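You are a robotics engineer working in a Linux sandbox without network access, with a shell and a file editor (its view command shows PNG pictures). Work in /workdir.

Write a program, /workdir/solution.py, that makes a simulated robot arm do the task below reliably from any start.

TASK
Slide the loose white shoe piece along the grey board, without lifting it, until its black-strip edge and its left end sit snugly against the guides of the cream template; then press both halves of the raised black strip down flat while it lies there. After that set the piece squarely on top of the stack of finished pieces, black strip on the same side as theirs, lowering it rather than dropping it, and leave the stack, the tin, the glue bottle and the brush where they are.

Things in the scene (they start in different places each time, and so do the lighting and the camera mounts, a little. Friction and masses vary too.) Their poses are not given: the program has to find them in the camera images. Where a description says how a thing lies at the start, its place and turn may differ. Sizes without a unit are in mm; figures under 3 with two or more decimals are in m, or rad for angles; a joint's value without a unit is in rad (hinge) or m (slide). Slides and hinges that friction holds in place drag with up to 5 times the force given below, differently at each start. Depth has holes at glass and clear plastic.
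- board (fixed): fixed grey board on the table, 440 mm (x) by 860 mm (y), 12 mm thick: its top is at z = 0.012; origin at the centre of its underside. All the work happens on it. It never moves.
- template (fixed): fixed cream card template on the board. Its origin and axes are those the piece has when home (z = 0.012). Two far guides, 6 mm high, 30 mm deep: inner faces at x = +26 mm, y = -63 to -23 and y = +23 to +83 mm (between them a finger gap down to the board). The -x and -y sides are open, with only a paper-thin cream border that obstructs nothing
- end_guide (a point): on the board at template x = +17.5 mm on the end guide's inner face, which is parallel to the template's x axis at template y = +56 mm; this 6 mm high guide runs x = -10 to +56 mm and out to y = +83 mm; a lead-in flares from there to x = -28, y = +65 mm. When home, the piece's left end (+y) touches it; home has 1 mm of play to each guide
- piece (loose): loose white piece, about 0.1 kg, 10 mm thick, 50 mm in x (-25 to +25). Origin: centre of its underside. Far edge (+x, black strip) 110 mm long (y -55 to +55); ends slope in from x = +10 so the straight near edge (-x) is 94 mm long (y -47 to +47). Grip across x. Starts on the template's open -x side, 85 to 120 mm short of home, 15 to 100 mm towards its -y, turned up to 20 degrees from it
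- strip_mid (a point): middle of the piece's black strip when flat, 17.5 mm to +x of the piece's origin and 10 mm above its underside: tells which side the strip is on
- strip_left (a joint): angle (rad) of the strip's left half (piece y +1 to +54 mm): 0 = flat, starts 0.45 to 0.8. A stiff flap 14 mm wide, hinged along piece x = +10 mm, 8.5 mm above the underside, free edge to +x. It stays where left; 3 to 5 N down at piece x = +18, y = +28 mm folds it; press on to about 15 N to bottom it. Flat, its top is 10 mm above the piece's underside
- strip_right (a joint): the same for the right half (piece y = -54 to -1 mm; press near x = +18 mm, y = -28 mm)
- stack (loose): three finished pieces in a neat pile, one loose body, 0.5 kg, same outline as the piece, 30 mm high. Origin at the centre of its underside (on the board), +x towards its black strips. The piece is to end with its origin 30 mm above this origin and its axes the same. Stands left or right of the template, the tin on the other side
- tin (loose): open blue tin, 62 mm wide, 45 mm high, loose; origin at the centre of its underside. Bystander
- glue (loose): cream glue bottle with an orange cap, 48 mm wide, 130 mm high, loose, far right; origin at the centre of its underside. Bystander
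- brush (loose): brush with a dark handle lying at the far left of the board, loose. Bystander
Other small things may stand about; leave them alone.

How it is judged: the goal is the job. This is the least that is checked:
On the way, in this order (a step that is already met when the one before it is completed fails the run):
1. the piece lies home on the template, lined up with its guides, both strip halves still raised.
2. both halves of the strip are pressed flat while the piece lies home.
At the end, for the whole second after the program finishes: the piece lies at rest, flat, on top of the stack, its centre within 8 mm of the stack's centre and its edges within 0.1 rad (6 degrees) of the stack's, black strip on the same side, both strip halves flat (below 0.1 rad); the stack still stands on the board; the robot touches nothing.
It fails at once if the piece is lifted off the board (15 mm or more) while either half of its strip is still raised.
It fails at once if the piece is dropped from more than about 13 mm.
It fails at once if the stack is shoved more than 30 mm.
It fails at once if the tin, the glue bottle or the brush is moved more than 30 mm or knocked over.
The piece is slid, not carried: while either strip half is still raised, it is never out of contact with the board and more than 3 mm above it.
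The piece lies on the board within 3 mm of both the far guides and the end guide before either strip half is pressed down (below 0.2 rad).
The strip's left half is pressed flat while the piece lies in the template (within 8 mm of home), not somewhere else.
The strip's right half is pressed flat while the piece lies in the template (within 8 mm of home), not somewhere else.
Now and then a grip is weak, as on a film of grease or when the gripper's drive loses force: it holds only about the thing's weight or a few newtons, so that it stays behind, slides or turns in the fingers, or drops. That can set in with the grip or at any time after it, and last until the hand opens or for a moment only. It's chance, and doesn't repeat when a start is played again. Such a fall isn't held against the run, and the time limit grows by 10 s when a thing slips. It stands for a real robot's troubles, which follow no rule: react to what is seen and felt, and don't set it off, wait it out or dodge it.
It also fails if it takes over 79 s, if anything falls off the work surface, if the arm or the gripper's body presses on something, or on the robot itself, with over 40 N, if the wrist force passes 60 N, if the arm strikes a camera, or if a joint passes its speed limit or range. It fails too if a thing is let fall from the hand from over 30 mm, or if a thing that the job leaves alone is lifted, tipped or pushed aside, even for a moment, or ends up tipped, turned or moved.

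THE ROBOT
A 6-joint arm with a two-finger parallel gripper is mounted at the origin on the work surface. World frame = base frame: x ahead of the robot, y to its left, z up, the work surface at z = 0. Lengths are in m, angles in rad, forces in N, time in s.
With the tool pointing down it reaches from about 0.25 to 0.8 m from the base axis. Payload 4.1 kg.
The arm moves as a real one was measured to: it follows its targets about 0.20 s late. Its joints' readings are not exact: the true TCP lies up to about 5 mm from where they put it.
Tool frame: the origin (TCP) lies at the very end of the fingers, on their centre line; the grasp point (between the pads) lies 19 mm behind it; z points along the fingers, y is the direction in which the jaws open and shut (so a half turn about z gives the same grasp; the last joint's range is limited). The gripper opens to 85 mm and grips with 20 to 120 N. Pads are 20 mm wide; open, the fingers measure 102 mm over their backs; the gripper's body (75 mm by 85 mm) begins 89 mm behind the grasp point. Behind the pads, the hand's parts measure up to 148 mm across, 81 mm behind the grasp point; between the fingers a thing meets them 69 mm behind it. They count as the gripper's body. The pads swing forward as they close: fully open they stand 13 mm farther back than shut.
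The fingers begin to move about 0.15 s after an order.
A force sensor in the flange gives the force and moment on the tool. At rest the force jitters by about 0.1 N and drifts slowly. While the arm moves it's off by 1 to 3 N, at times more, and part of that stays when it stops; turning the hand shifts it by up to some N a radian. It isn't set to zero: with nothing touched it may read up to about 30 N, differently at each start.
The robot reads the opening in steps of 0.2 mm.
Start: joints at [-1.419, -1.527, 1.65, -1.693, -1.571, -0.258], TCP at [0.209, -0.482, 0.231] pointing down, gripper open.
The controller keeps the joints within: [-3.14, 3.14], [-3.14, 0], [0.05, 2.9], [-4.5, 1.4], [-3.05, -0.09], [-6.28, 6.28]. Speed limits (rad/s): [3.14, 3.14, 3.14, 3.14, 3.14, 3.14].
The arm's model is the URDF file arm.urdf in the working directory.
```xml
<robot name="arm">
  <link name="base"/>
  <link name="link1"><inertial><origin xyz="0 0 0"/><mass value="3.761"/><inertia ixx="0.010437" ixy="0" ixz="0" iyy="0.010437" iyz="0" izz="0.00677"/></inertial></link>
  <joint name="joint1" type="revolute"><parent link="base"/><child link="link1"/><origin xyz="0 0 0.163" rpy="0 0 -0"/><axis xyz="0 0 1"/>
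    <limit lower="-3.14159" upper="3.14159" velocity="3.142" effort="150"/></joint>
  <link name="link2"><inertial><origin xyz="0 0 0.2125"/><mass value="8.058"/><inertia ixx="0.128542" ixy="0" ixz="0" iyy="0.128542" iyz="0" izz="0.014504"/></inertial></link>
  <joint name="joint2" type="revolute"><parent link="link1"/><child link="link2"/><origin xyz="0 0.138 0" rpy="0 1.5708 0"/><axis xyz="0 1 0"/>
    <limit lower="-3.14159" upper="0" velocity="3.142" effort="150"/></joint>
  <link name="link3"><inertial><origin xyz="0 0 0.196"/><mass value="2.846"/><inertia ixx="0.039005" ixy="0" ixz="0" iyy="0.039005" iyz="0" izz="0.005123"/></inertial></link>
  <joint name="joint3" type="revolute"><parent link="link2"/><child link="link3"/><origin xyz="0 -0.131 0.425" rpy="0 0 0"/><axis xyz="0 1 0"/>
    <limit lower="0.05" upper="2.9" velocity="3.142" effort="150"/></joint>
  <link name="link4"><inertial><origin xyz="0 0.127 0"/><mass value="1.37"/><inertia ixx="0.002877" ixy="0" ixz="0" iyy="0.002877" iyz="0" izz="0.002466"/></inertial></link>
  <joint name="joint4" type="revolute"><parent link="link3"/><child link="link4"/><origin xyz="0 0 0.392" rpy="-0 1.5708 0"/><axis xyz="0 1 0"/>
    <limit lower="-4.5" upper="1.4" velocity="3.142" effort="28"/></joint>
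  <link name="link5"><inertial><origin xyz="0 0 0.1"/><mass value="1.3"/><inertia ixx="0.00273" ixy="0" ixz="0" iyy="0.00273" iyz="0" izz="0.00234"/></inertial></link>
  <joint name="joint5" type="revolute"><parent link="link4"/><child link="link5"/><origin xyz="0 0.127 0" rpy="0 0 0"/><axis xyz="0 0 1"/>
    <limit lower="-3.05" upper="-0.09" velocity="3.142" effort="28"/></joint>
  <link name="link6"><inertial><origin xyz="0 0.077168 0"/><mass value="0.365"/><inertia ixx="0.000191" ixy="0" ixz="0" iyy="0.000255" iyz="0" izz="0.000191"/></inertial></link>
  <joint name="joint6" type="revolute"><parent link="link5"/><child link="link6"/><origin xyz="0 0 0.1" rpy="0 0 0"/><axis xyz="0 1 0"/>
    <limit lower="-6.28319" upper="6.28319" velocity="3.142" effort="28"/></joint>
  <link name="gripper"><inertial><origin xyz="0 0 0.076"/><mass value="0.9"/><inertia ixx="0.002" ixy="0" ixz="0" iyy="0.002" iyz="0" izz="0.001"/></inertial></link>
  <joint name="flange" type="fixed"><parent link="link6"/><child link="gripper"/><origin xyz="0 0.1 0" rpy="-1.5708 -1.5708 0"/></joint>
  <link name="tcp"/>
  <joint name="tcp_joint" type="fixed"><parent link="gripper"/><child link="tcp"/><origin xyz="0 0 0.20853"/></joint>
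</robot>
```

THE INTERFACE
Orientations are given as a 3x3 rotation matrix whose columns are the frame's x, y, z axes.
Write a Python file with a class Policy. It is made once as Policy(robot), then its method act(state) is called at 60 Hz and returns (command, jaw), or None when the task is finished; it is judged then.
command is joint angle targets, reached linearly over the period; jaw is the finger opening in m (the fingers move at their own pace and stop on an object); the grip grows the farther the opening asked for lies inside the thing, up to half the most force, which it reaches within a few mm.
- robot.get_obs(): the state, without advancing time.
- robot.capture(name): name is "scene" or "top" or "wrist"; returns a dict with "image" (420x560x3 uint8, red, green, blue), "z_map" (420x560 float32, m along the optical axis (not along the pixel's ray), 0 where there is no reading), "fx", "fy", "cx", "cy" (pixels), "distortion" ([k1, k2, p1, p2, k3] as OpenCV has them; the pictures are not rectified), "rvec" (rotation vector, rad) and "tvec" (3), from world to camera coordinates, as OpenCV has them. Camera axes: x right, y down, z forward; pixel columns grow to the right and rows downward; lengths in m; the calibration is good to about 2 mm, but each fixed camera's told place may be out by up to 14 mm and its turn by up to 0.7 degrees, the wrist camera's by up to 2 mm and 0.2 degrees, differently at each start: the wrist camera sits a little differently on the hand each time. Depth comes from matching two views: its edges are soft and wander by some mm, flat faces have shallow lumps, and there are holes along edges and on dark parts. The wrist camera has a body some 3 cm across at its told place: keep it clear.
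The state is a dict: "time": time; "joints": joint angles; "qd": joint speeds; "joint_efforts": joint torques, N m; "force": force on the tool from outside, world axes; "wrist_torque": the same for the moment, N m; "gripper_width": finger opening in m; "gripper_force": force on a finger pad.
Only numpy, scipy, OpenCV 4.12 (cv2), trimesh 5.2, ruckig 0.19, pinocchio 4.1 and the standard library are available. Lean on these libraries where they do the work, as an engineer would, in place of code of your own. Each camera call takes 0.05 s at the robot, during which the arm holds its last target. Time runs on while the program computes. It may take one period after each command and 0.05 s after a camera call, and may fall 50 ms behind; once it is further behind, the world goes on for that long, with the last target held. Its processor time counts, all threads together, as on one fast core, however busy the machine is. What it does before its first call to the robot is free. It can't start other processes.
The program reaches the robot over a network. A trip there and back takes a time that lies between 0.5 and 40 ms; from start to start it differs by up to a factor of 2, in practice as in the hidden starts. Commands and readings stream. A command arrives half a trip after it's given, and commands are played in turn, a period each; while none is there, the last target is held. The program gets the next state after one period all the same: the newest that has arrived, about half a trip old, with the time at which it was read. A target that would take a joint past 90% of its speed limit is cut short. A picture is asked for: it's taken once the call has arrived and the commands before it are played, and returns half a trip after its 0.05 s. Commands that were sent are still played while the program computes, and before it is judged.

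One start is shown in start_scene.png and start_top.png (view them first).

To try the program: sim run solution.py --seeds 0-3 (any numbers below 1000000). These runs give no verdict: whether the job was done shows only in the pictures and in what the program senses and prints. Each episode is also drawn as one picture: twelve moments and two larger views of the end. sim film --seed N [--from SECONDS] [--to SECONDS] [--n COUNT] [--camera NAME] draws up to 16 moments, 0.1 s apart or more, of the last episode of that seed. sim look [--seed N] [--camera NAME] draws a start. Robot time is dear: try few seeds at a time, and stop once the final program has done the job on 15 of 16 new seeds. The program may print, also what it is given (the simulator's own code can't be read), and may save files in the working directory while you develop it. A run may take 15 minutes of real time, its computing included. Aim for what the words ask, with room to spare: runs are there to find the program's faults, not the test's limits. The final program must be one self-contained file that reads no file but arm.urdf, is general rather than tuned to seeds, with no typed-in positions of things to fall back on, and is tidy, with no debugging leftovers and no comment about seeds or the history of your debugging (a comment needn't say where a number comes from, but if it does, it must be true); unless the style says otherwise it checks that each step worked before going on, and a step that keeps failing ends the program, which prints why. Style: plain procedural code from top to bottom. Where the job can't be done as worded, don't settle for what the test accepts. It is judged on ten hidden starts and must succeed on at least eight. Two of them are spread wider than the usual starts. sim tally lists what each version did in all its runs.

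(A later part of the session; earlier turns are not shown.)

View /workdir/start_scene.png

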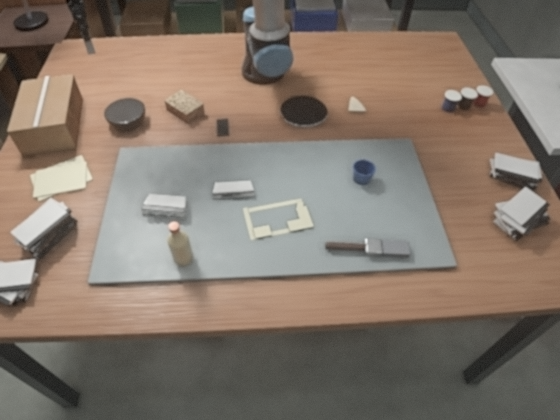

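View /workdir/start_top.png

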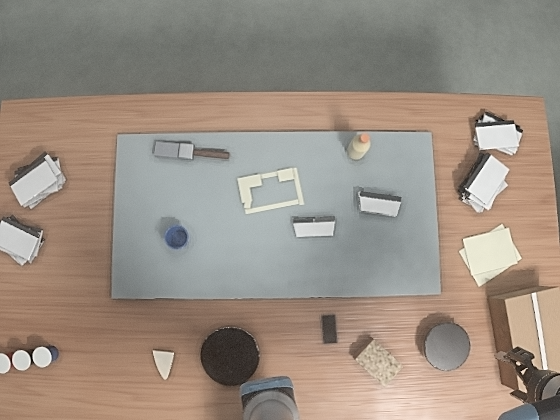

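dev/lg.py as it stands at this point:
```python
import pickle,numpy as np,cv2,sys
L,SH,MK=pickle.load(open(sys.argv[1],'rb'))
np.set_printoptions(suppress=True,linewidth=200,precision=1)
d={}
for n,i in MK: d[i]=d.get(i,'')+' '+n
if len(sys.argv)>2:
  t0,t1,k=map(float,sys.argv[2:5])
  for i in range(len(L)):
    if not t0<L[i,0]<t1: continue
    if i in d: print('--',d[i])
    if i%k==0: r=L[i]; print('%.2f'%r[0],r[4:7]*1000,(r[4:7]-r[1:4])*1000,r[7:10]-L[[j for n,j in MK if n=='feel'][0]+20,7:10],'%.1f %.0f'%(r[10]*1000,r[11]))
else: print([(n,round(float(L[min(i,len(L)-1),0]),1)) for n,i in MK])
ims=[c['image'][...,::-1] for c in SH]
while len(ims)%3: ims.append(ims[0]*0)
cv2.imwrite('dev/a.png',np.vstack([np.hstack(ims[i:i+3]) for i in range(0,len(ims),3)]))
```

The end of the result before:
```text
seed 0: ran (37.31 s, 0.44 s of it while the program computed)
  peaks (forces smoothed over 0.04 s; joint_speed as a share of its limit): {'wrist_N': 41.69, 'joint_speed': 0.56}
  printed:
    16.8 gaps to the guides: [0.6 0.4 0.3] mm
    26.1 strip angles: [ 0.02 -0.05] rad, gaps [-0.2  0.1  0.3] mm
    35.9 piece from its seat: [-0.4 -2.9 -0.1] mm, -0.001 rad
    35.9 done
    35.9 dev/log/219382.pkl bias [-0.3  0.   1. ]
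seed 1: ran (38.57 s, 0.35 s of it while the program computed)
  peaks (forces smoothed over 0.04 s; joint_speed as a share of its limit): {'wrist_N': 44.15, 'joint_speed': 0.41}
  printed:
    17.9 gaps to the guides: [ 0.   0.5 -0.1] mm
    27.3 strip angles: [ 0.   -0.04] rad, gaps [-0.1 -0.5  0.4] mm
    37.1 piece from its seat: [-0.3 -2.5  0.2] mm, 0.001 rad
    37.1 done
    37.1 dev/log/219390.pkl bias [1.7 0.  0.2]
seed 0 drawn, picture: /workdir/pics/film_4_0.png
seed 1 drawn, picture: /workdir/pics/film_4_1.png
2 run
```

```bash
cd /workdir; python3 dev/lg.py dev/log/219382.pkl;  python3 dev/lg.py dev/log/219382.pkl 6.5 34.5 6
```

View /workdir/dev/a.png

```text
[('look_at', 0.3), ('look_at', 2.2), ('look_at', 3.5), ('grip', 4.6), ('feel', 6.0), ('drag', 8.9), ('held_piece', 9.8), ('drag', 10.3), ('feel', 11.4), ('feel', 13.0), ('let_go', 14.6), ('look_at', 15.1), ('press_half', 16.9), ('press_half', 20.9), ('look_at', 24.6), ('grip', 26.2), ('feel', 27.6), ('carry', 29.6), ('carry', 30.4), ('carry', 30.4), ('held_piece', 31.4), ('carry', 31.9), ('carry', 32.2), ('feel', 32.7), ('let_go', 33.8), ('look_at', 34.3)]
6.53 [532.4 -65.4  11.2] [ 0.  -0.   1.2] [-0.1 -0.3  0.1] 65.9 0
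6.63 [532.4 -65.4  10.7] [ 0.  -0.   1.5] [-0.2  0.  -0. ] 65.9 0
6.73 [532.4 -65.3  10. ] [0.  0.  1.6] [ 0.  -0.1  0.1] 65.9 0
6.83 [532.4 -65.4   9.2] [ 0.  -0.   1.7] [-0.3 -0.   0. ] 65.9 0
6.93 [532.4 -65.4   8.4] [-0.  -0.   1.7] [-0.2  0.1  0.2] 65.9 0
7.03 [532.4 -65.3   7.6] [0.  0.  1.7] [-0.  -0.5 -0.1] 65.9 0
7.13 [532.4 -65.3   6.8] [-0.   0.   1.7] [-0.5  0.1  0.2] 65.9 0
7.23 [532.4 -65.3   6. ] [-0.   0.   1.7] [-0.1  0.3 -0.1] 65.9 0
7.33 [532.4 -65.3   5.2] [-0.   0.   1.7] [-0.1 -0.2 -0.2] 65.9 0
7.43 [532.4 -65.3   4.4] [-0.   0.   1.7] [-0.1 -0.1 -0.1] 65.9 0
7.53 [532.4 -65.4   3.6] [ 0.  -0.   1.7] [ 0.2 -0.  -0.1] 65.9 0
7.63 [532.4 -65.4   2.8] [ 0.  -0.   1.7] [ 0.1 -0.1 -0.1] 65.9 0
7.73 [532.5 -65.4   2.3] [ 0.1 -0.  -0. ] [-4.5  2.2 14.6] 65.9 7
7.83 [532.6 -65.4   2.3] [ 0.2 -0.  -0.7] [-5.1  2.1 13.6] 65.9 7
7.93 [532.5 -65.4   2.5] [ 0.   0.  -2.8] [-0.6  0.5  0.9] 65.9 1
8.03 [532.4 -65.3   3.4] [-0.   0.  -3.6] [ 0.  -0.3 -0.6] 65.9 0
8.13 [532.4 -65.4   5.1] [ 0.  -0.  -2.2] [ 0.  -0.2 -0.7] 65.9 0
8.23 [532.4 -65.3   6.3] [ 0.   0.  -0.9] [-0.  -0.1 -0.3] 65.9 0
8.33 [532.5 -65.4   7. ] [ 0.  -0.  -0.3] [-0.1 -0.6 -0.4] 65.9 0
8.43 [532.5 -65.4   7.2] [ 0.1 -0.  -0.1] [-0.3 -0.4 -0.5] 65.9 0
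8.53 [532.4 -65.4   7.2] [-0. -0. -0.] [-0.2 -0.1 -0.5] 65.9 0
8.63 [532.5 -65.4   7.3] [0. 0. 0.] [-0.1 -0.3 -0.9] 53.9 0
8.73 [533.1 -65.6   8.2] [ 0.6 -0.3  0.9] [-1.6  0.4 11.9] 45.3 61
8.83 [533.1 -65.6   8.1] [ 0.6 -0.3  0.8] [-1.7  0.4 11.9] 45.3 61
--  drag
8.93 [533.1 -65.6   8.1] [ 0.5 -0.3  0.7] [-1.8  0.5 11.8] 45.3 61
9.03 [533.1 -65.6   8.1] [-0.8 -0.7  0.6] [-1.7  0.1 11.3] 45.3 61
9.13 [533.3 -65.5   8.1] [-4.2 -1.6  0.4] [-3.3 -1.  10.6] 45.3 61
9.23 [535.  -65.1   8.2] [-8.4 -2.9  0.4] [-3.1 -1.   7.9] 45.3 61
9.33 [538.5 -63.9   8.1] [-12.3  -3.8   0.2] [-0.6 -0.5 -1.3] 47.0 41
9.43 [543.8 -62.1   7.8] [-14.7  -4.3   0. ] [-1.2  0.  -0.4] 49.2 10
9.53 [550.5 -60.1   7.8] [-14.4  -4.2   0.1] [-0.6 -0.2 -1.5] 49.2 10
9.63 [557.5 -58.2   7.8] [-11.7  -3.5   0.1] [-0.2 -0.5  0.1] 49.0 11
9.73 [563.5 -56.5   7.8] [-7.6 -2.3  0.2] [-1.2 -0.2  0.3] 49.0 12
9.83 [567.6 -55.2   7.7] [-3.8 -1.2  0.2] [-1.2  0.1  1. ] 49.0 12
--  held_piece
9.93 [570.4 -54.9   8.5] [-1.  -0.8  1. ] [-4.4 -0.7 13.3] 45.1 65
10.03 [571.3 -54.7   8.5] [-0.1 -0.6  1. ] [-4.5 -0.7 13.1] 45.1 65
10.13 [571.7 -54.5   8.5] [ 0.3 -0.5  1. ] [-4.4 -1.  13.3] 45.1 65
--  drag
10.32 [571.8 -54.5   8.5] [ 0.4 -0.4  0.8] [-4.6 -1.2 13.4] 45.1 65
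10.42 [571.8 -54.5   8.5] [-0.6 -0.3  0.6] [-4.4 -1.1 12.9] 45.1 65
10.52 [572.1 -54.5   8.5] [-3.6  0.3  0.5] [-4.3 -0.2 11.2] 45.1 64
10.62 [573.6 -54.6   8.5] [-7.9  1.2  0.4] [-3.7  0.3  9.1] 45.1 64
10.72 [576.8 -55.1   8.5] [-12.1   2.    0.3] [-3.3  0.4  7.6] 45.1 64
10.82 [582.1 -55.9   8.5] [-14.7   2.4   0.2] [-2.9 -0.2  3.8] 45.1 64
10.92 [588.9 -57.1   8.5] [-15.8   2.6   0.2] [-1.5  0.2  2.1] 45.1 64
11.02 [596.3 -58.3   8.5] [-15.9   2.6   0.2] [-1.7  0.1  1.9] 45.1 64
11.12 [604.  -59.6   8.5] [-14.    2.3   0.3] [-2.6 -0.3  1.4] 45.1 64
11.22 [610.9 -60.8   8.4] [-10.3   1.7   0.2] [-2.6  1.   1.1] 45.1 64
11.32 [616.4 -61.7   8.5] [-5.9  1.   0.3] [-2.6  0.   3.6] 45.1 64
--  feel
11.42 [619.8 -62.3   8.5] [-2.5  0.3  0.3] [-2.4 -0.   3.6] 45.1 64
11.52 [621.4 -62.5   8.5] [-0.9  0.1  0.3] [-2.5  0.5  4. ] 45.1 64
11.62 [622.1 -62.7   8.5] [-0.2 -0.   0.3] [-2.7  0.6  4.2] 45.1 64
11.72 [622.4 -62.7   8.5] [-0.  -0.1  0.3] [-2.6  0.6  4.2] 45.1 64
11.82 [622.5 -62.7   8.5] [-0.4  0.   0.3] [-2.4  0.5  4. ] 45.1 64
11.92 [622.6 -62.8   8.5] [-0.8  0.1  0.3] [-2.2  0.6  4.2] 45.1 64
12.02 [623.1 -62.8   8.5] [-1.   0.1  0.3] [-2.3  0.5  3.8] 45.1 64
12.12 [623.5 -63.    8.5] [-1.1  0.1  0.3] [-2.2  0.7  4.1] 45.1 64
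12.22 [624.1 -63.    8.5] [-1.1  0.2  0.3] [-2.5  0.7  4.1] 45.1 64
12.32 [624.7 -63.2   8.5] [-1.1  0.2  0.3] [-2.4  0.9  3.9] 45.1 64
12.42 [625.3 -63.3   8.5] [-1.1  0.2  0.4] [-2.9  1.   3.9] 45.1 64
12.52 [625.9 -63.4   8.5] [-1.1  0.2  0.3] [-2.3  1.   3.9] 45.1 64
12.62 [626.5 -63.5   8.5] [-1.1  0.2  0.3] [-2.4  0.9  4.3] 45.1 64
12.72 [626.8 -63.6   8.5] [-1.3  0.2  0.3] [-8.1  1.8  8.4] 45.1 64
12.82 [627.  -63.6   8.5] [ 0.1 -0.1  0.3] [-13.9   2.7  12.6] 45.1 65
12.92 [626.9 -63.6   8.5] [ 0.3 -0.1  0.3] [-11.9   2.1  10.6] 45.1 65
13.02 [626.8 -63.6   8.5] [ 0.3 -0.1  0.3] [-7.   1.1  7.2] 45.1 64
--  feel
13.12 [626.7 -63.6   8.5] [ 0.2 -0.1  0.3] [-4.2  0.5  5.3] 45.1 64
13.22 [626.6 -63.6   8.5] [ 0.1 -0.1  0.3] [-3.   0.2  4.6] 45.1 64
13.32 [626.7 -63.6   8.5] [ 0.1 -0.1  0.4] [-2.4 -0.   4.2] 45.1 64
13.42 [626.7 -63.6   8.5] [ 0.1 -0.3  0.3] [-2.5  0.1  4.1] 45.1 64
13.52 [626.6 -63.5   8.5] [-0.1 -0.8  0.3] [-2.5 -0.1  4.3] 45.1 64
13.62 [626.7 -63.4   8.5] [-0.1 -1.3  0.3] [-2.8 -0.9  4.1] 45.1 64
13.72 [626.7 -63.    8.5] [-0.2 -1.4  0.3] [-2.9 -1.   4. ] 45.1 64
13.82 [626.8 -62.4   8.5] [-0.2 -1.5  0.3] [-2.7 -1.4  4.1] 45.1 64
13.92 [626.9 -61.8   8.5] [-0.2 -1.5  0.3] [-3.1 -1.3  4.1] 45.1 64
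14.02 [627.1 -61.2   8.5] [-0.2 -1.5  0.3] [-3.  -1.1  4.4] 45.1 64
14.12 [627.2 -60.7   8.5] [-0.2 -1.5  0.3] [-2.8 -1.4  4.4] 45.1 64
14.22 [627.3 -60.1   8.5] [-0.2 -1.6  0.3] [-3.3 -2.9  4.1] 45.1 64
14.32 [627.3 -60.    8.5] [-0.3 -2.   0.3] [-4.4 -5.9  4.3] 45.1 64
14.42 [627.3 -59.8   8.5] [0.1 0.1 0.3] [-5.3 -8.9  4.3] 45.1 64
14.52 [627.3 -60.1   8.5] [0.1 0.1 0.3] [-4.8 -6.1  4.5] 45.1 64
14.62 [627.3 -60.2   8.5] [0.1 0.1 0.3] [-3.7 -2.6  4.6] 45.1 64
--  let_go
14.72 [627.3 -60.3   8.5] [0.1 0.1 0.3] [-2.9 -0.7  4.5] 45.1 64
14.82 [627.2 -60.3   8.4] [ 0.1 -0.   0.2] [-1.1 -0.3 -1.6] 47.5 31
14.92 [627.1 -60.3   8.2] [-0.  0. -0.] [-0.8 -0.1 -0.3] 62.2 0
15.02 [627.1 -60.3   8.2] [ 0. -0.  0.] [-1.1 -0.1 -0.4] 65.9 0
15.12 [627.1 -60.3   8.2] [ 0.  0. -0.] [-0.8 -0.  -0.5] 65.9 0
--  look_at
15.22 [627.1 -60.3   8.2] [-0.  -0.  -2.1] [-0.8  0.  -0.5] 65.9 0
15.32 [627.  -60.3   8.7] [ -0.1   0.  -15.1] [-0.9 -0.1 -1.1] 65.9 0
15.42 [626.8 -60.3  13.6] [ -0.3   0.1 -38.4] [-1.1 -0.2 -1.4] 65.9 0
15.52 [627.  -60.3  28.4] [ -0.2   0.1 -60.8] [-1.7  0.1 -2.4] 65.9 0
15.62 [627.5 -60.4  54.4] [  0.3  -0.1 -68.6] [ 1.5 -0.1 -0.9] 65.9 0
15.72 [628.2 -60.7  86.4] [  1.1  -0.4 -57. ] [-0.   0.3  0.6] 65.9 0
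15.82 [628.5 -60.7 115.6] [  1.3  -0.4 -34.2] [-0.3  0.3  0.5] 65.9 0
15.92 [628.2 -60.6 135.1] [  1.   -0.1 -15. ] [ 0.2  0.7 -0.4] 65.9 0
16.02 [627.7 -60.6 144.3] [-0.2  6.6 -6.8] [-1.   0.2 -0.2] 65.9 0
16.12 [627.6 -62.5 148.3] [-2.4 23.6 -5.8] [-0.5  1.5 -0.5] 65.9 0
16.22 [628.5 -71.2 151. ] [-3.9 36.8 -6.5] [-0.7  1.4 -0.7] 65.9 0
16.32 [630.4 -87.3 154.1] [-3.5 34.  -5.6] [-0.4  1.  -0.5] 65.9 0
16.42 [ 632.4 -104.4  156.9] [-1.8 19.1 -3.1] [-1.4 -1.2 -0.1] 65.9 0
16.52 [ 633.5 -115.5  158.7] [-0.7  7.9 -1.3] [-0.8  0.6 -0.1] 65.9 0
16.62 [ 633.9 -120.5  159.5] [-0.3  3.  -0.5] [-0.8  0.3 -0.7] 65.9 0
16.72 [ 634.1 -122.3  159.8] [-0.1  1.1 -0.2] [-1.   1.2 -0.6] 65.9 0
--  press_half
16.96 [ 634.2 -123.4  160. ] [-0.  0.  0.] [-0.8  0.7 -0.7] 65.9 0
17.06 [ 634.2 -123.4  160. ] [-0.3 -2.8  4. ] [-0.7  0.8 -0.4] 65.9 0
17.16 [ 634.4 -122.6  158.9] [ -1.5 -12.8  17.9] [-1.   0.4  0.5] 58.8 0
17.26 [ 635.2 -118.2  152.6] [ -3.  -27.4  38.1] [-1.  -1.1  1.1] 43.9 0
17.36 [ 636.9 -107.3  137.1] [ -4.1 -39.3  54.3] [-1.5 -1.5  0.6] 28.9 0
17.46 [639.4 -90.2 113.1] [ -3.9 -41.2  56.9] [-0.7 -0.1 -0.7] 13.7 0
17.56 [641.8 -70.6  85.8] [ -2.7 -32.5  44.6] [-1.2  1.9 -2.8] 0.5 0
17.66 [643.4 -53.8  62.4] [ -1.5 -18.6  25.3] [-1.4  2.3 -0.8] 0.0 0
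17.76 [644.1 -43.1  47.8] [-0.8 -7.9 10.8] [-1.3  0.8 -1.6] 0.0 0
17.86 [644.6 -38.2  41.2] [-0.3 -3.   5.4] [-0.4  1.  -0.9] 0.0 0
17.96 [644.8 -36.3  38.2] [-0.1 -1.1  4.8] [-0.8  0.6  0.3] 0.0 0
18.06 [644.9 -35.6  35.9] [-0.  -0.4  3.8] [-0.6  0.2  0.1] 0.0 0
18.16 [644.9 -35.4  33.9] [-0.  -0.1  1.8] [-0.7  0.2 -0.3] 0.0 0
18.26 [644.9 -35.2  32.8] [-0.1 -0.   0.7] [-0.8  0.  -0.1] 0.0 0
18.36 [644.9 -35.2  32.4] [-0.2  0.   0.5] [-0.7  0.   0.1] 0.0 0
18.46 [645.  -35.3  32.1] [-0.6  0.1  1.1] [-0.8 -0.   0. ] 0.0 0
18.56 [645.2 -35.3  31.7] [-0.8  0.2  1.5] [-1.1  0.   0.4] 0.0 0
18.66 [645.5 -35.4  31. ] [-0.9  0.2  1.6] [-0.6  0.2 -0.3] 0.0 0
18.76 [646.  -35.4  30.3] [-1.   0.2  1.6] [-1.   0.3  0.1] 0.0 0
18.86 [646.4 -35.5  29.5] [-1.   0.2  1.7] [-0.8  0.6 -0.1] 0.0 0
18.96 [646.9 -35.6  28.7] [-1.   0.2  1.7] [-0.6  0.2 -0. ] 0.0 0
19.06 [647.4 -35.7  27.9] [-1.   0.2  1.7] [-0.8 -0.   0.1] 0.0 0
19.16 [647.9 -35.8  27.1] [-1.   0.2  1.7] [-1.   0.2  0.1] 0.0 0
19.26 [648.3 -35.9  26.3] [-1.   0.2  1.7] [-1.1  0.5 -0.2] 0.0 0
19.36 [648.8 -36.   25.6] [-0.9  0.2  1.8] [-2.9  0.4  4. ] -0.0 2
19.46 [649.4 -36.2  25.1] [-0.8  0.1  2.1] [-3.1  0.7  4.8] -0.0 2
19.56 [649.9 -36.3  24.3] [-0.8  0.1  2.1] [-2.4  0.6  4.9] -0.0 2
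19.66 [650.4 -36.3  23.5] [-0.8  0.2  2.1] [-2.8  1.2  5. ] -0.0 2
19.76 [650.8 -36.4  22.7] [-0.8  0.1  2.1] [-2.9  0.7  4.8] -0.0 2
19.86 [651.2 -36.5  21.8] [-0.9  0.2  2. ] [-3.4  0.6  4.6] -0.0 2
19.96 [651.6 -36.6  21. ] [-1.   0.2  2. ] [-3.9  0.7  4.9] -0.0 2
20.06 [652.  -36.6  20.1] [-1.1  0.2  1.9] [-4.7  0.9  4.4] -0.0 2
20.16 [652.3 -36.7  19.2] [-1.3  0.2  1.8] [-5.9  1.   4.6] -0.0 2
20.26 [652.7 -36.8  18.5] [-1.3  0.2  1.9] [-8.9  1.8 10.8] 0.0 6
20.36 [653.1 -36.8  18.2] [-1.3  0.2  2.1] [-18.8   3.3  23.6] 0.0 12
20.46 [653.3 -36.9  18.1] [-1.   0.2  0.5] [-25.8   4.4  33.2] 0.0 17
20.56 [653.4 -36.9  18.2] [-1.   0.2 -4.7] [-24.7   4.   27.6] 0.0 14
20.66 [654.1 -37.   19.5] [ -0.2   0.1 -10.4] [-0.4  0.1 -1.4] 0.0 0
20.76 [654.3 -37.1  23.6] [ -0.1   0.  -11.3] [-1.1  0.3 -1.6] 0.0 0
20.86 [654.4 -37.1  29. ] [ 0.  0. -7.] [-0.5 -0.1 -0.5] 0.0 0
--  press_half
20.96 [654.4 -37.1  33.1] [ 0.3  0.6 -3. ] [-0.5  0.2 -0.6] 0.0 0
21.06 [654.3 -37.3  35. ] [ 3.4  8.5 -1.3] [-0.7  0.4 -0.8] 0.0 0
21.16 [653.3 -39.9  35.7] [ 9.3 24.3 -0.9] [ 0.1  1.5 -0.5] 0.0 0
21.26 [649.7 -49.4  36.1] [12.6 32.8 -0.8] [ 0.9  1.4 -0.1] 0.0 0
21.36 [644.1 -64.4  36.5] [ 9.9 25.3 -0.5] [-0.7  0.8  0.6] 0.0 0
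21.46 [639.  -78.   36.8] [ 4.9 12.2 -0.2] [-1.3  0.1 -0.6] 0.0 0
21.56 [636.1 -85.4  37. ] [2.  4.8 0.9] [-1.   0.5 -0.9] 0.0 0
21.66 [634.8 -88.4  36.8] [0.8 1.8 3. ] [-0.7  0.9 -0.7] 0.0 0
21.76 [634.4 -89.5  35.6] [0.3 0.6 3.4] [-0.4  1.2 -0. ] 0.0 0
21.86 [634.1 -89.9  34. ] [0.1 0.2 1.9] [-0.3  0.4  0.1] 0.0 0
21.96 [634.1 -90.1  32.8] [0.  0.1 0.7] [-0.4  0.9 -0.1] 0.0 0
22.06 [634.1 -90.2  32.4] [-0.1  0.   0.4] [-0.7  0.7  0.1] 0.0 0
22.16 [634.1 -90.1  32.1] [-0.6  0.1  1. ] [-0.8  0.7 -0. ] 0.0 0
22.26 [634.3 -90.2  31.8] [-0.8  0.2  1.4] [-0.8  0.6  0.1] 0.0 0
22.36 [634.7 -90.3  31.2] [-0.9  0.2  1.6] [-0.9  1.   0.1] 0.0 0
22.46 [635.1 -90.3  30.4] [-0.9  0.2  1.7] [-0.8  0.9 -0. ] 0.0 0
22.56 [635.5 -90.4  29.6] [-1.   0.2  1.7] [-0.7  0.4  0. ] 0.0 0
22.66 [636.  -90.5  28.8] [-1.   0.2  1.7] [-1.   0.4  0. ] 0.0 0
22.76 [636.5 -90.6  28.1] [-1.   0.2  1.7] [-1.6  0.6  0.9] -0.0 0
22.86 [637.  -90.8  27.6] [-0.9  0.2  2. ] [-4.4  1.8  7. ] -0.0 4
22.96 [637.5 -90.9  26.9] [-0.9  0.1  2.2] [-4.6  1.7  7.4] -0.0 4
23.06 [638.1 -91.   26.3] [-0.8  0.1  2.3] [-3.9  0.9  8.2] -0.0 4
23.16 [638.7 -91.1  25.5] [-0.7  0.1  2.4] [-3.4  1.2  8.2] -0.0 4
23.26 [639.2 -91.2  24.8] [-0.6  0.1  2.4] [-3.   1.2  8.3] -0.0 4
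23.36 [639.7 -91.3  24. ] [-0.6  0.1  2.5] [-2.5  1.3  8. ] -0.0 4
23.46 [640.2 -91.4  23.2] [-0.6  0.1  2.4] [-2.5  1.1  8.1] -0.0 4
23.56 [640.6 -91.5  22.3] [-0.6  0.1  2.4] [-2.3  1.2  7.7] -0.0 4
23.66 [641.  -91.5  21.5] [-0.7  0.2  2.3] [-3.4  0.9  7.3] -0.0 4
23.76 [641.4 -91.6  20.6] [-0.8  0.2  2.3] [-3.8  1.2  7.4] -0.0 4
23.86 [641.7 -91.7  19.8] [-0.9  0.1  2.2] [-4.7  1.4  7.2] -0.0 4
23.96 [642.1 -91.7  18.9] [-1.   0.2  2.1] [-6.3  1.9  8. ] -0.0 4
24.06 [642.4 -91.8  18.3] [-1.2  0.2  2.3] [-13.5   3.4  19.1] 0.0 10
24.16 [642.7 -91.9  18.1] [-0.9  0.1  1.5] [-21.7   5.3  30.9] 0.0 15
24.26 [642.9 -91.9  18.1] [-0.7  0.1 -2.5] [-24.    5.6  32.1] 0.0 16
24.36 [643.  -91.9  18.7] [-0.6  0.1 -8.7] [-1.   0.3 -0.3] 0.0 0
24.46 [643.5 -92.   21.8] [ -0.1   0.1 -11.7] [-1.4 -0.1 -1. ] 0.0 0
24.56 [643.6 -92.1  27.2] [-0.  -0.  -8.7] [-0.8  0.7 -0.1] 0.0 0
--  look_at
24.66 [643.7 -92.1  31.9] [ 0.1 -0.  -4.1] [-1.   1.  -0.3] 0.0 0
24.76 [643.7 -92.1  34.4] [ 0.1 -0.  -6.5] [-1.4  0.5 -1. ] 0.0 0
24.86 [643.5 -92.   36.8] [ -0.1   0.  -22.6] [-0.3  0.5 -1.8] 7.1 0
24.96 [643.3 -92.   44.8] [ -0.2   0.1 -45.2] [-0.9  0.9 -2.5] 22.1 0
25.06 [643.5 -92.1  63.2] [ -0.   -0.  -58.6] [-0.1  0.5 -2.4] 37.2 0
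25.16 [644.1 -92.3  89.6] [  0.6  -0.2 -53.2] [-1.1 -1.1 -0.3] 52.2 0
25.26 [644.6 -92.4 116.3] [  1.   -0.3 -33.4] [-0.1 -1.2  0.6] 65.7 0
25.36 [644.4 -92.3 135.1] [  0.9  -0.2 -14.9] [-1.4  0.1  0.8] 65.9 0
25.46 [644.1 -92.3 144.3] [ 1.8  4.2 -7.1] [-1.1  0.8 -0.5] 65.9 0
25.56 [643.3 -93.4 148.3] [ 4.9 15.9 -7.2] [-0.4  1.2 -1.1] 65.9 0
25.66 [641.4 -99.4 151.5] [ 6.5 21.4 -7.6] [-0.9  1.9 -1. ] 65.9 0
25.76 [ 638.5 -109.2  155.2] [ 4.4 14.2 -4.8] [-0.8  1.   0.6] 65.9 0
25.86 [ 636.2 -117.3  158. ] [ 2.   6.2 -2. ] [-0.6  0.3 -0.3] 65.9 0
25.96 [ 635.  -121.1  159.2] [ 0.8  2.3 -0.8] [-0.6  0.2 -0.1] 65.9 0
26.06 [ 634.5 -122.6  159.7] [ 0.3  0.8 -0.3] [-0.7  0.5  0.1] 65.9 0
--  grip
26.23 [ 634.2 -123.3  159.9] [ 0.1  0.1 -0. ] [-0.5  0.5 -0.4] 65.9 0
26.33 [ 634.2 -123.4  160. ] [ 0.3 -2.1  4.4] [-0.4  0.6 -0.4] 65.9 0
26.43 [ 634.2 -122.8  158.7] [ 1.3 -9.6 19.8] [-0.5 -0.6  0.4] 65.9 0
26.53 [ 634.  -119.5  151.8] [  2.8 -20.5  42.1] [-0.3 -0.   0.6] 65.9 0
26.63 [ 633.4 -111.4  134.7] [  4.2 -29.   59.1] [-1.3  0.8  1.7] 65.9 0
26.73 [632.3 -98.7 108.3] [  4.7 -29.8  60.4] [-1.2 -1.3  0.4] 65.9 0
26.83 [630.6 -84.5  79. ] [  3.9 -22.8  45.8] [-3.1  0.5 -1.6] 65.9 0
26.93 [628.7 -72.6  54.8] [  2.2 -12.4  24.8] [-0.6  1.1 -1.5] 65.9 0
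27.03 [627.3 -65.3  40.3] [ 0.8 -5.1 10.4] [-0.8  0.1 -0.5] 65.9 0
27.13 [626.7 -62.1  33.8] [ 0.2 -1.9  5.7] [-0.5  0.3 -0.4] 65.9 0
27.23 [626.6 -60.9  30.8] [ 0.1 -0.7  7.2] [-0.6  0.5 -0.3] 65.9 0
27.33 [626.6 -60.5  27.8] [ 0.1 -0.3  9.9] [-0.4  0.6 -0.4] 65.9 0
27.43 [626.6 -60.3  23.4] [ 0.1 -0.1  9.8] [-0.5  0.1  0.5] 65.9 0
27.53 [626.5 -60.2  18.6] [ 0.  -0.   6.6] [-0.4  0.4  0.3] 65.9 0
--  feel
27.63 [626.4 -60.2  15. ] [-0. -0.  3.] [-1.   0.6  0.1] 65.9 0
27.73 [626.4 -60.2  13.1] [-0.  -0.   1.2] [-0.8  0.3 -0.2] 65.9 0
27.83 [626.4 -60.2  12.4] [-0.   0.   0.4] [-1.1  0.5 -0.1] 65.9 0
27.93 [626.4 -60.2  12.1] [-0.  -0.   0.2] [-1.1  0.2  0.1] 65.9 0
28.03 [626.5 -60.2  12. ] [ 0.  -0.   0.6] [-0.9  0.4  0.3] 65.9 0
28.13 [626.5 -60.2  11.8] [-0.  -0.   1.2] [-1.   0.5  0.2] 65.9 0
28.23 [626.5 -60.2  11.3] [ 0.  -0.   1.5] [-1.   0.3 -0.2] 65.9 0
28.33 [626.5 -60.2  10.7] [ 0.  -0.   1.6] [-0.8  0.5  0.1] 65.9 0
28.43 [626.5 -60.2   9.9] [ 0.  -0.   1.7] [-1.   0.3  0.1] 65.9 0
28.53 [626.5 -60.2   9.1] [0.  0.  1.7] [-0.6  0.2  0.2] 65.9 0
28.63 [626.5 -60.2   8.4] [0.  0.  1.4] [-0.4  0.3 -0. ] 65.9 0
28.73 [626.4 -60.2   7.6] [-0.  -0.   0.6] [-0.5  0.7 -0.1] 65.9 0
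28.83 [626.5 -60.2   7.2] [ 0.  -0.   0.3] [-0.5  0.5 -0.1] 65.9 0
28.93 [626.5 -60.2   7.1] [-0.   0.   0.1] [-0.6  0.6  0. ] 65.9 0
29.03 [626.5 -60.2   7. ] [-0.  0.  0.] [-0.6  0.5  0.1] 65.9 0
29.13 [626.5 -60.2   7. ] [-0. -0.  0.] [-0.8  0.4  0.2] 65.9 0
29.23 [626.4 -60.2   7. ] [-0.  0. -0.] [-0.6  0.6  0. ] 65.9 0
29.33 [626.5 -60.2   7. ] [-0.  0.  0.] [-0.6  0.4  0. ] 56.3 0
29.43 [627.1 -60.4   7.9] [ 0.6 -0.2  1. ] [-1.8  0.8 10.4] 45.3 62
29.53 [627.1 -60.4   7.9] [ 0.6 -0.2  0.9] [-1.7  0.9 10. ] 45.3 62
--  carry
29.63 [627.1 -60.4   7.9] [ 0.6 -0.2  0.9] [-1.6  0.7 10. ] 45.3 62
29.73 [627.1 -60.4   7.9] [ 0.6 -0.2 -0.7] [-1.2  0.7  9.4] 45.3 62
29.83 [626.8 -60.3   8.1] [ 0.4 -0.1 -5.6] [-0.1  0.5 -0.1] 45.3 61
29.93 [626.3 -60.1   9.6] [ -0.2   0.  -12.6] [-0.6  0.7 -2.3] 45.3 62
30.03 [626.2 -60.1  14.6] [ -0.2   0.  -17.8] [-0.6 -0.2 -2.7] 45.3 62
30.13 [626.3 -60.2  22.4] [ -0.1   0.  -19. ] [-1.3  0.4 -1.7] 45.3 62
30.23 [626.4 -60.2  31.3] [ -0.    0.  -15.6] [-0.5  0.3 -2.6] 45.3 62
30.33 [626.5 -60.2  39.3] [ 0.1 -0.  -9.7] [-0.7  0.1 -1.7] 45.3 62
--  carry
30.43 [626.5 -60.2  44.7] [ 0.1 -0.  -4.5] [-0.4 -0.6 -2. ] 45.3 62
--  carry
30.53 [626.5 -60.2  47.3] [ 0.1  1.2 -1.8] [-0.6  0.  -1.6] 45.3 62
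30.63 [626.4 -60.5  48.4] [ 0.3  9.  -0.7] [-0.9  0.4 -2.2] 45.3 62
30.73 [626.3 -63.5  48.8] [ 0.9 23.1 -0.4] [-1.3  1.9 -1.5] 45.3 62
30.83 [626.  -72.5  48.9] [ 1.6 39.9 -0.2] [ 0.2  2.3 -1.7] 45.3 62
30.93 [625.4 -89.2  49. ] [ 2.3 53.  -0.1] [-1.   1.5 -1. ] 45.3 62
31.03 [ 624.8 -112.8   49.1] [ 2.8 59.1 -0.1] [-1.1  1.2 -2.6] 45.3 62
31.13 [ 623.8 -140.1   49. ] [ 2.9 57.4 -0.1] [-0.4 -0.  -1.3] 45.3 62
31.23 [ 622.8 -167.9   49. ] [ 2.5 46.6 -0.1] [ 0.1  1.6 -1.9] 45.3 62
31.33 [ 621.7 -191.6   49. ] [ 1.7 30.9 -0.1] [-1.1 -0.1 -0.7] 45.3 62
31.43 [ 620.7 -208.4   49. ] [ 0.9 15.4 -0.2] [-1.2 -1.2 -0.9] 45.3 62
--  held_piece
31.53 [ 620.1 -217.5   48.9] [ 0.3  6.2 -0.2] [-0.5  0.5 -1. ] 45.3 62
31.63 [ 619.9 -221.4   49. ] [ 0.   2.3 -0.2] [-0.9  1.  -1.4] 45.3 62
31.73 [ 619.9 -222.8   49. ] [-0.   0.9 -0.1] [-0.6  1.2 -1.2] 45.3 62
--  carry
31.91 [ 619.8 -223.5   49. ] [-0.1  0.2 -0.2] [-0.5  0.8 -1.8] 45.3 62
32.01 [ 619.8 -223.6   49. ] [ 0.2  1.2 -0.4] [-0.9  1.1 -1.5] 45.3 62
32.11 [ 619.7 -224.    49.1] [ 0.5  2.4 -0.6] [-0.6  1.2 -1.7] 45.3 62
32.21 [ 619.4 -225.    49.3] [ 0.3  1.7 -0.5] [-0.7  0.9 -1.6] 45.3 62
--  carry
32.31 [ 619.2 -225.9   49.4] [0.1 0.8 0.1] [-0.3  0.7 -2. ] 45.3 62
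32.41 [ 619.1 -226.4   49.5] [0.  0.3 2.6] [-0.8  1.4 -1.3] 45.3 62
32.51 [ 619.1 -226.6   48.5] [-0.   0.1  5.3] [-0.7  1.2 -1.5] 45.3 62
32.61 [ 619.1 -226.7   46.3] [-0.   0.1  5.3] [-0.9  0.2 -1. ] 45.3 62
32.71 [ 619.  -226.7   43.6] [-0.1  0.   2.8] [-0.7  0.6 -1.2] 45.3 62
--  feel
32.81 [ 619.  -226.6   41.8] [-0.1  0.1  1. ] [-1.   0.6 -1. ] 45.3 62
32.91 [ 619.  -226.6   41. ] [-0.1  0.1  0.3] [-1.1  0.5 -1.1] 45.3 62
33.01 [ 619.  -226.7   40.8] [-0.1  0.   0. ] [-1.4  0.5 -1. ] 45.3 62
33.11 [ 619.1 -226.7   40.7] [-0.1  0.1  0.1] [-1.3  0.6 -0.8] 45.3 62
33.21 [ 619.  -226.7   40.6] [-0.1  0.1  0.6] [-0.9  0.8 -0.8] 45.3 62
33.31 [ 619.  -226.7   40.3] [-0.1  0.1  0.9] [-0.9  0.8 -1. ] 45.3 62
33.41 [ 619.  -226.7   39.8] [-0.1  0.   1.1] [-0.8  0.6 -1. ] 45.3 62
33.51 [ 619.  -226.7   39.2] [-0.1  0.1  1.1] [-1.2  0.9 -0.8] 45.3 62
33.61 [ 619.  -226.6   38.6] [-0.1  0.1  1.1] [-0.8  0.7 -1. ] 45.3 62
33.71 [ 619.  -226.7   38. ] [-0.1  0.   1.1] [-0.9  0.6 -0.8] 45.3 62
--  let_go
33.81 [ 619.2 -226.8   37.8] [ 0.1 -0.1 -0.1] [-2.1  1.5  6. ] 45.3 62
33.91 [ 619.3 -226.9   37.9] [ 0.2 -0.1 -0. ] [-1.1  0.6  3. ] 45.3 62
34.01 [ 619.1 -226.7   37.8] [-0.  -0.  -0.2] [-0.9  0.4  0. ] 52.4 0
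34.11 [ 619.1 -226.7   37.9] [ 0.  -0.  -0.1] [-1.   0.7  0.1] 65.7 0
34.21 [ 619.1 -226.7   38. ] [0. 0. 0.] [-0.9  0.6  0.1] 65.9 0
--  look_at
34.31 [ 619.1 -226.7   38. ] [ 0.   0.  -0.1] [-1.   0.6  0.1] 65.9 0
34.41 [ 619.1 -226.7   38. ] [ 0.   0.  -4.9] [-0.8  0.6 -0.1] 65.9 0
```

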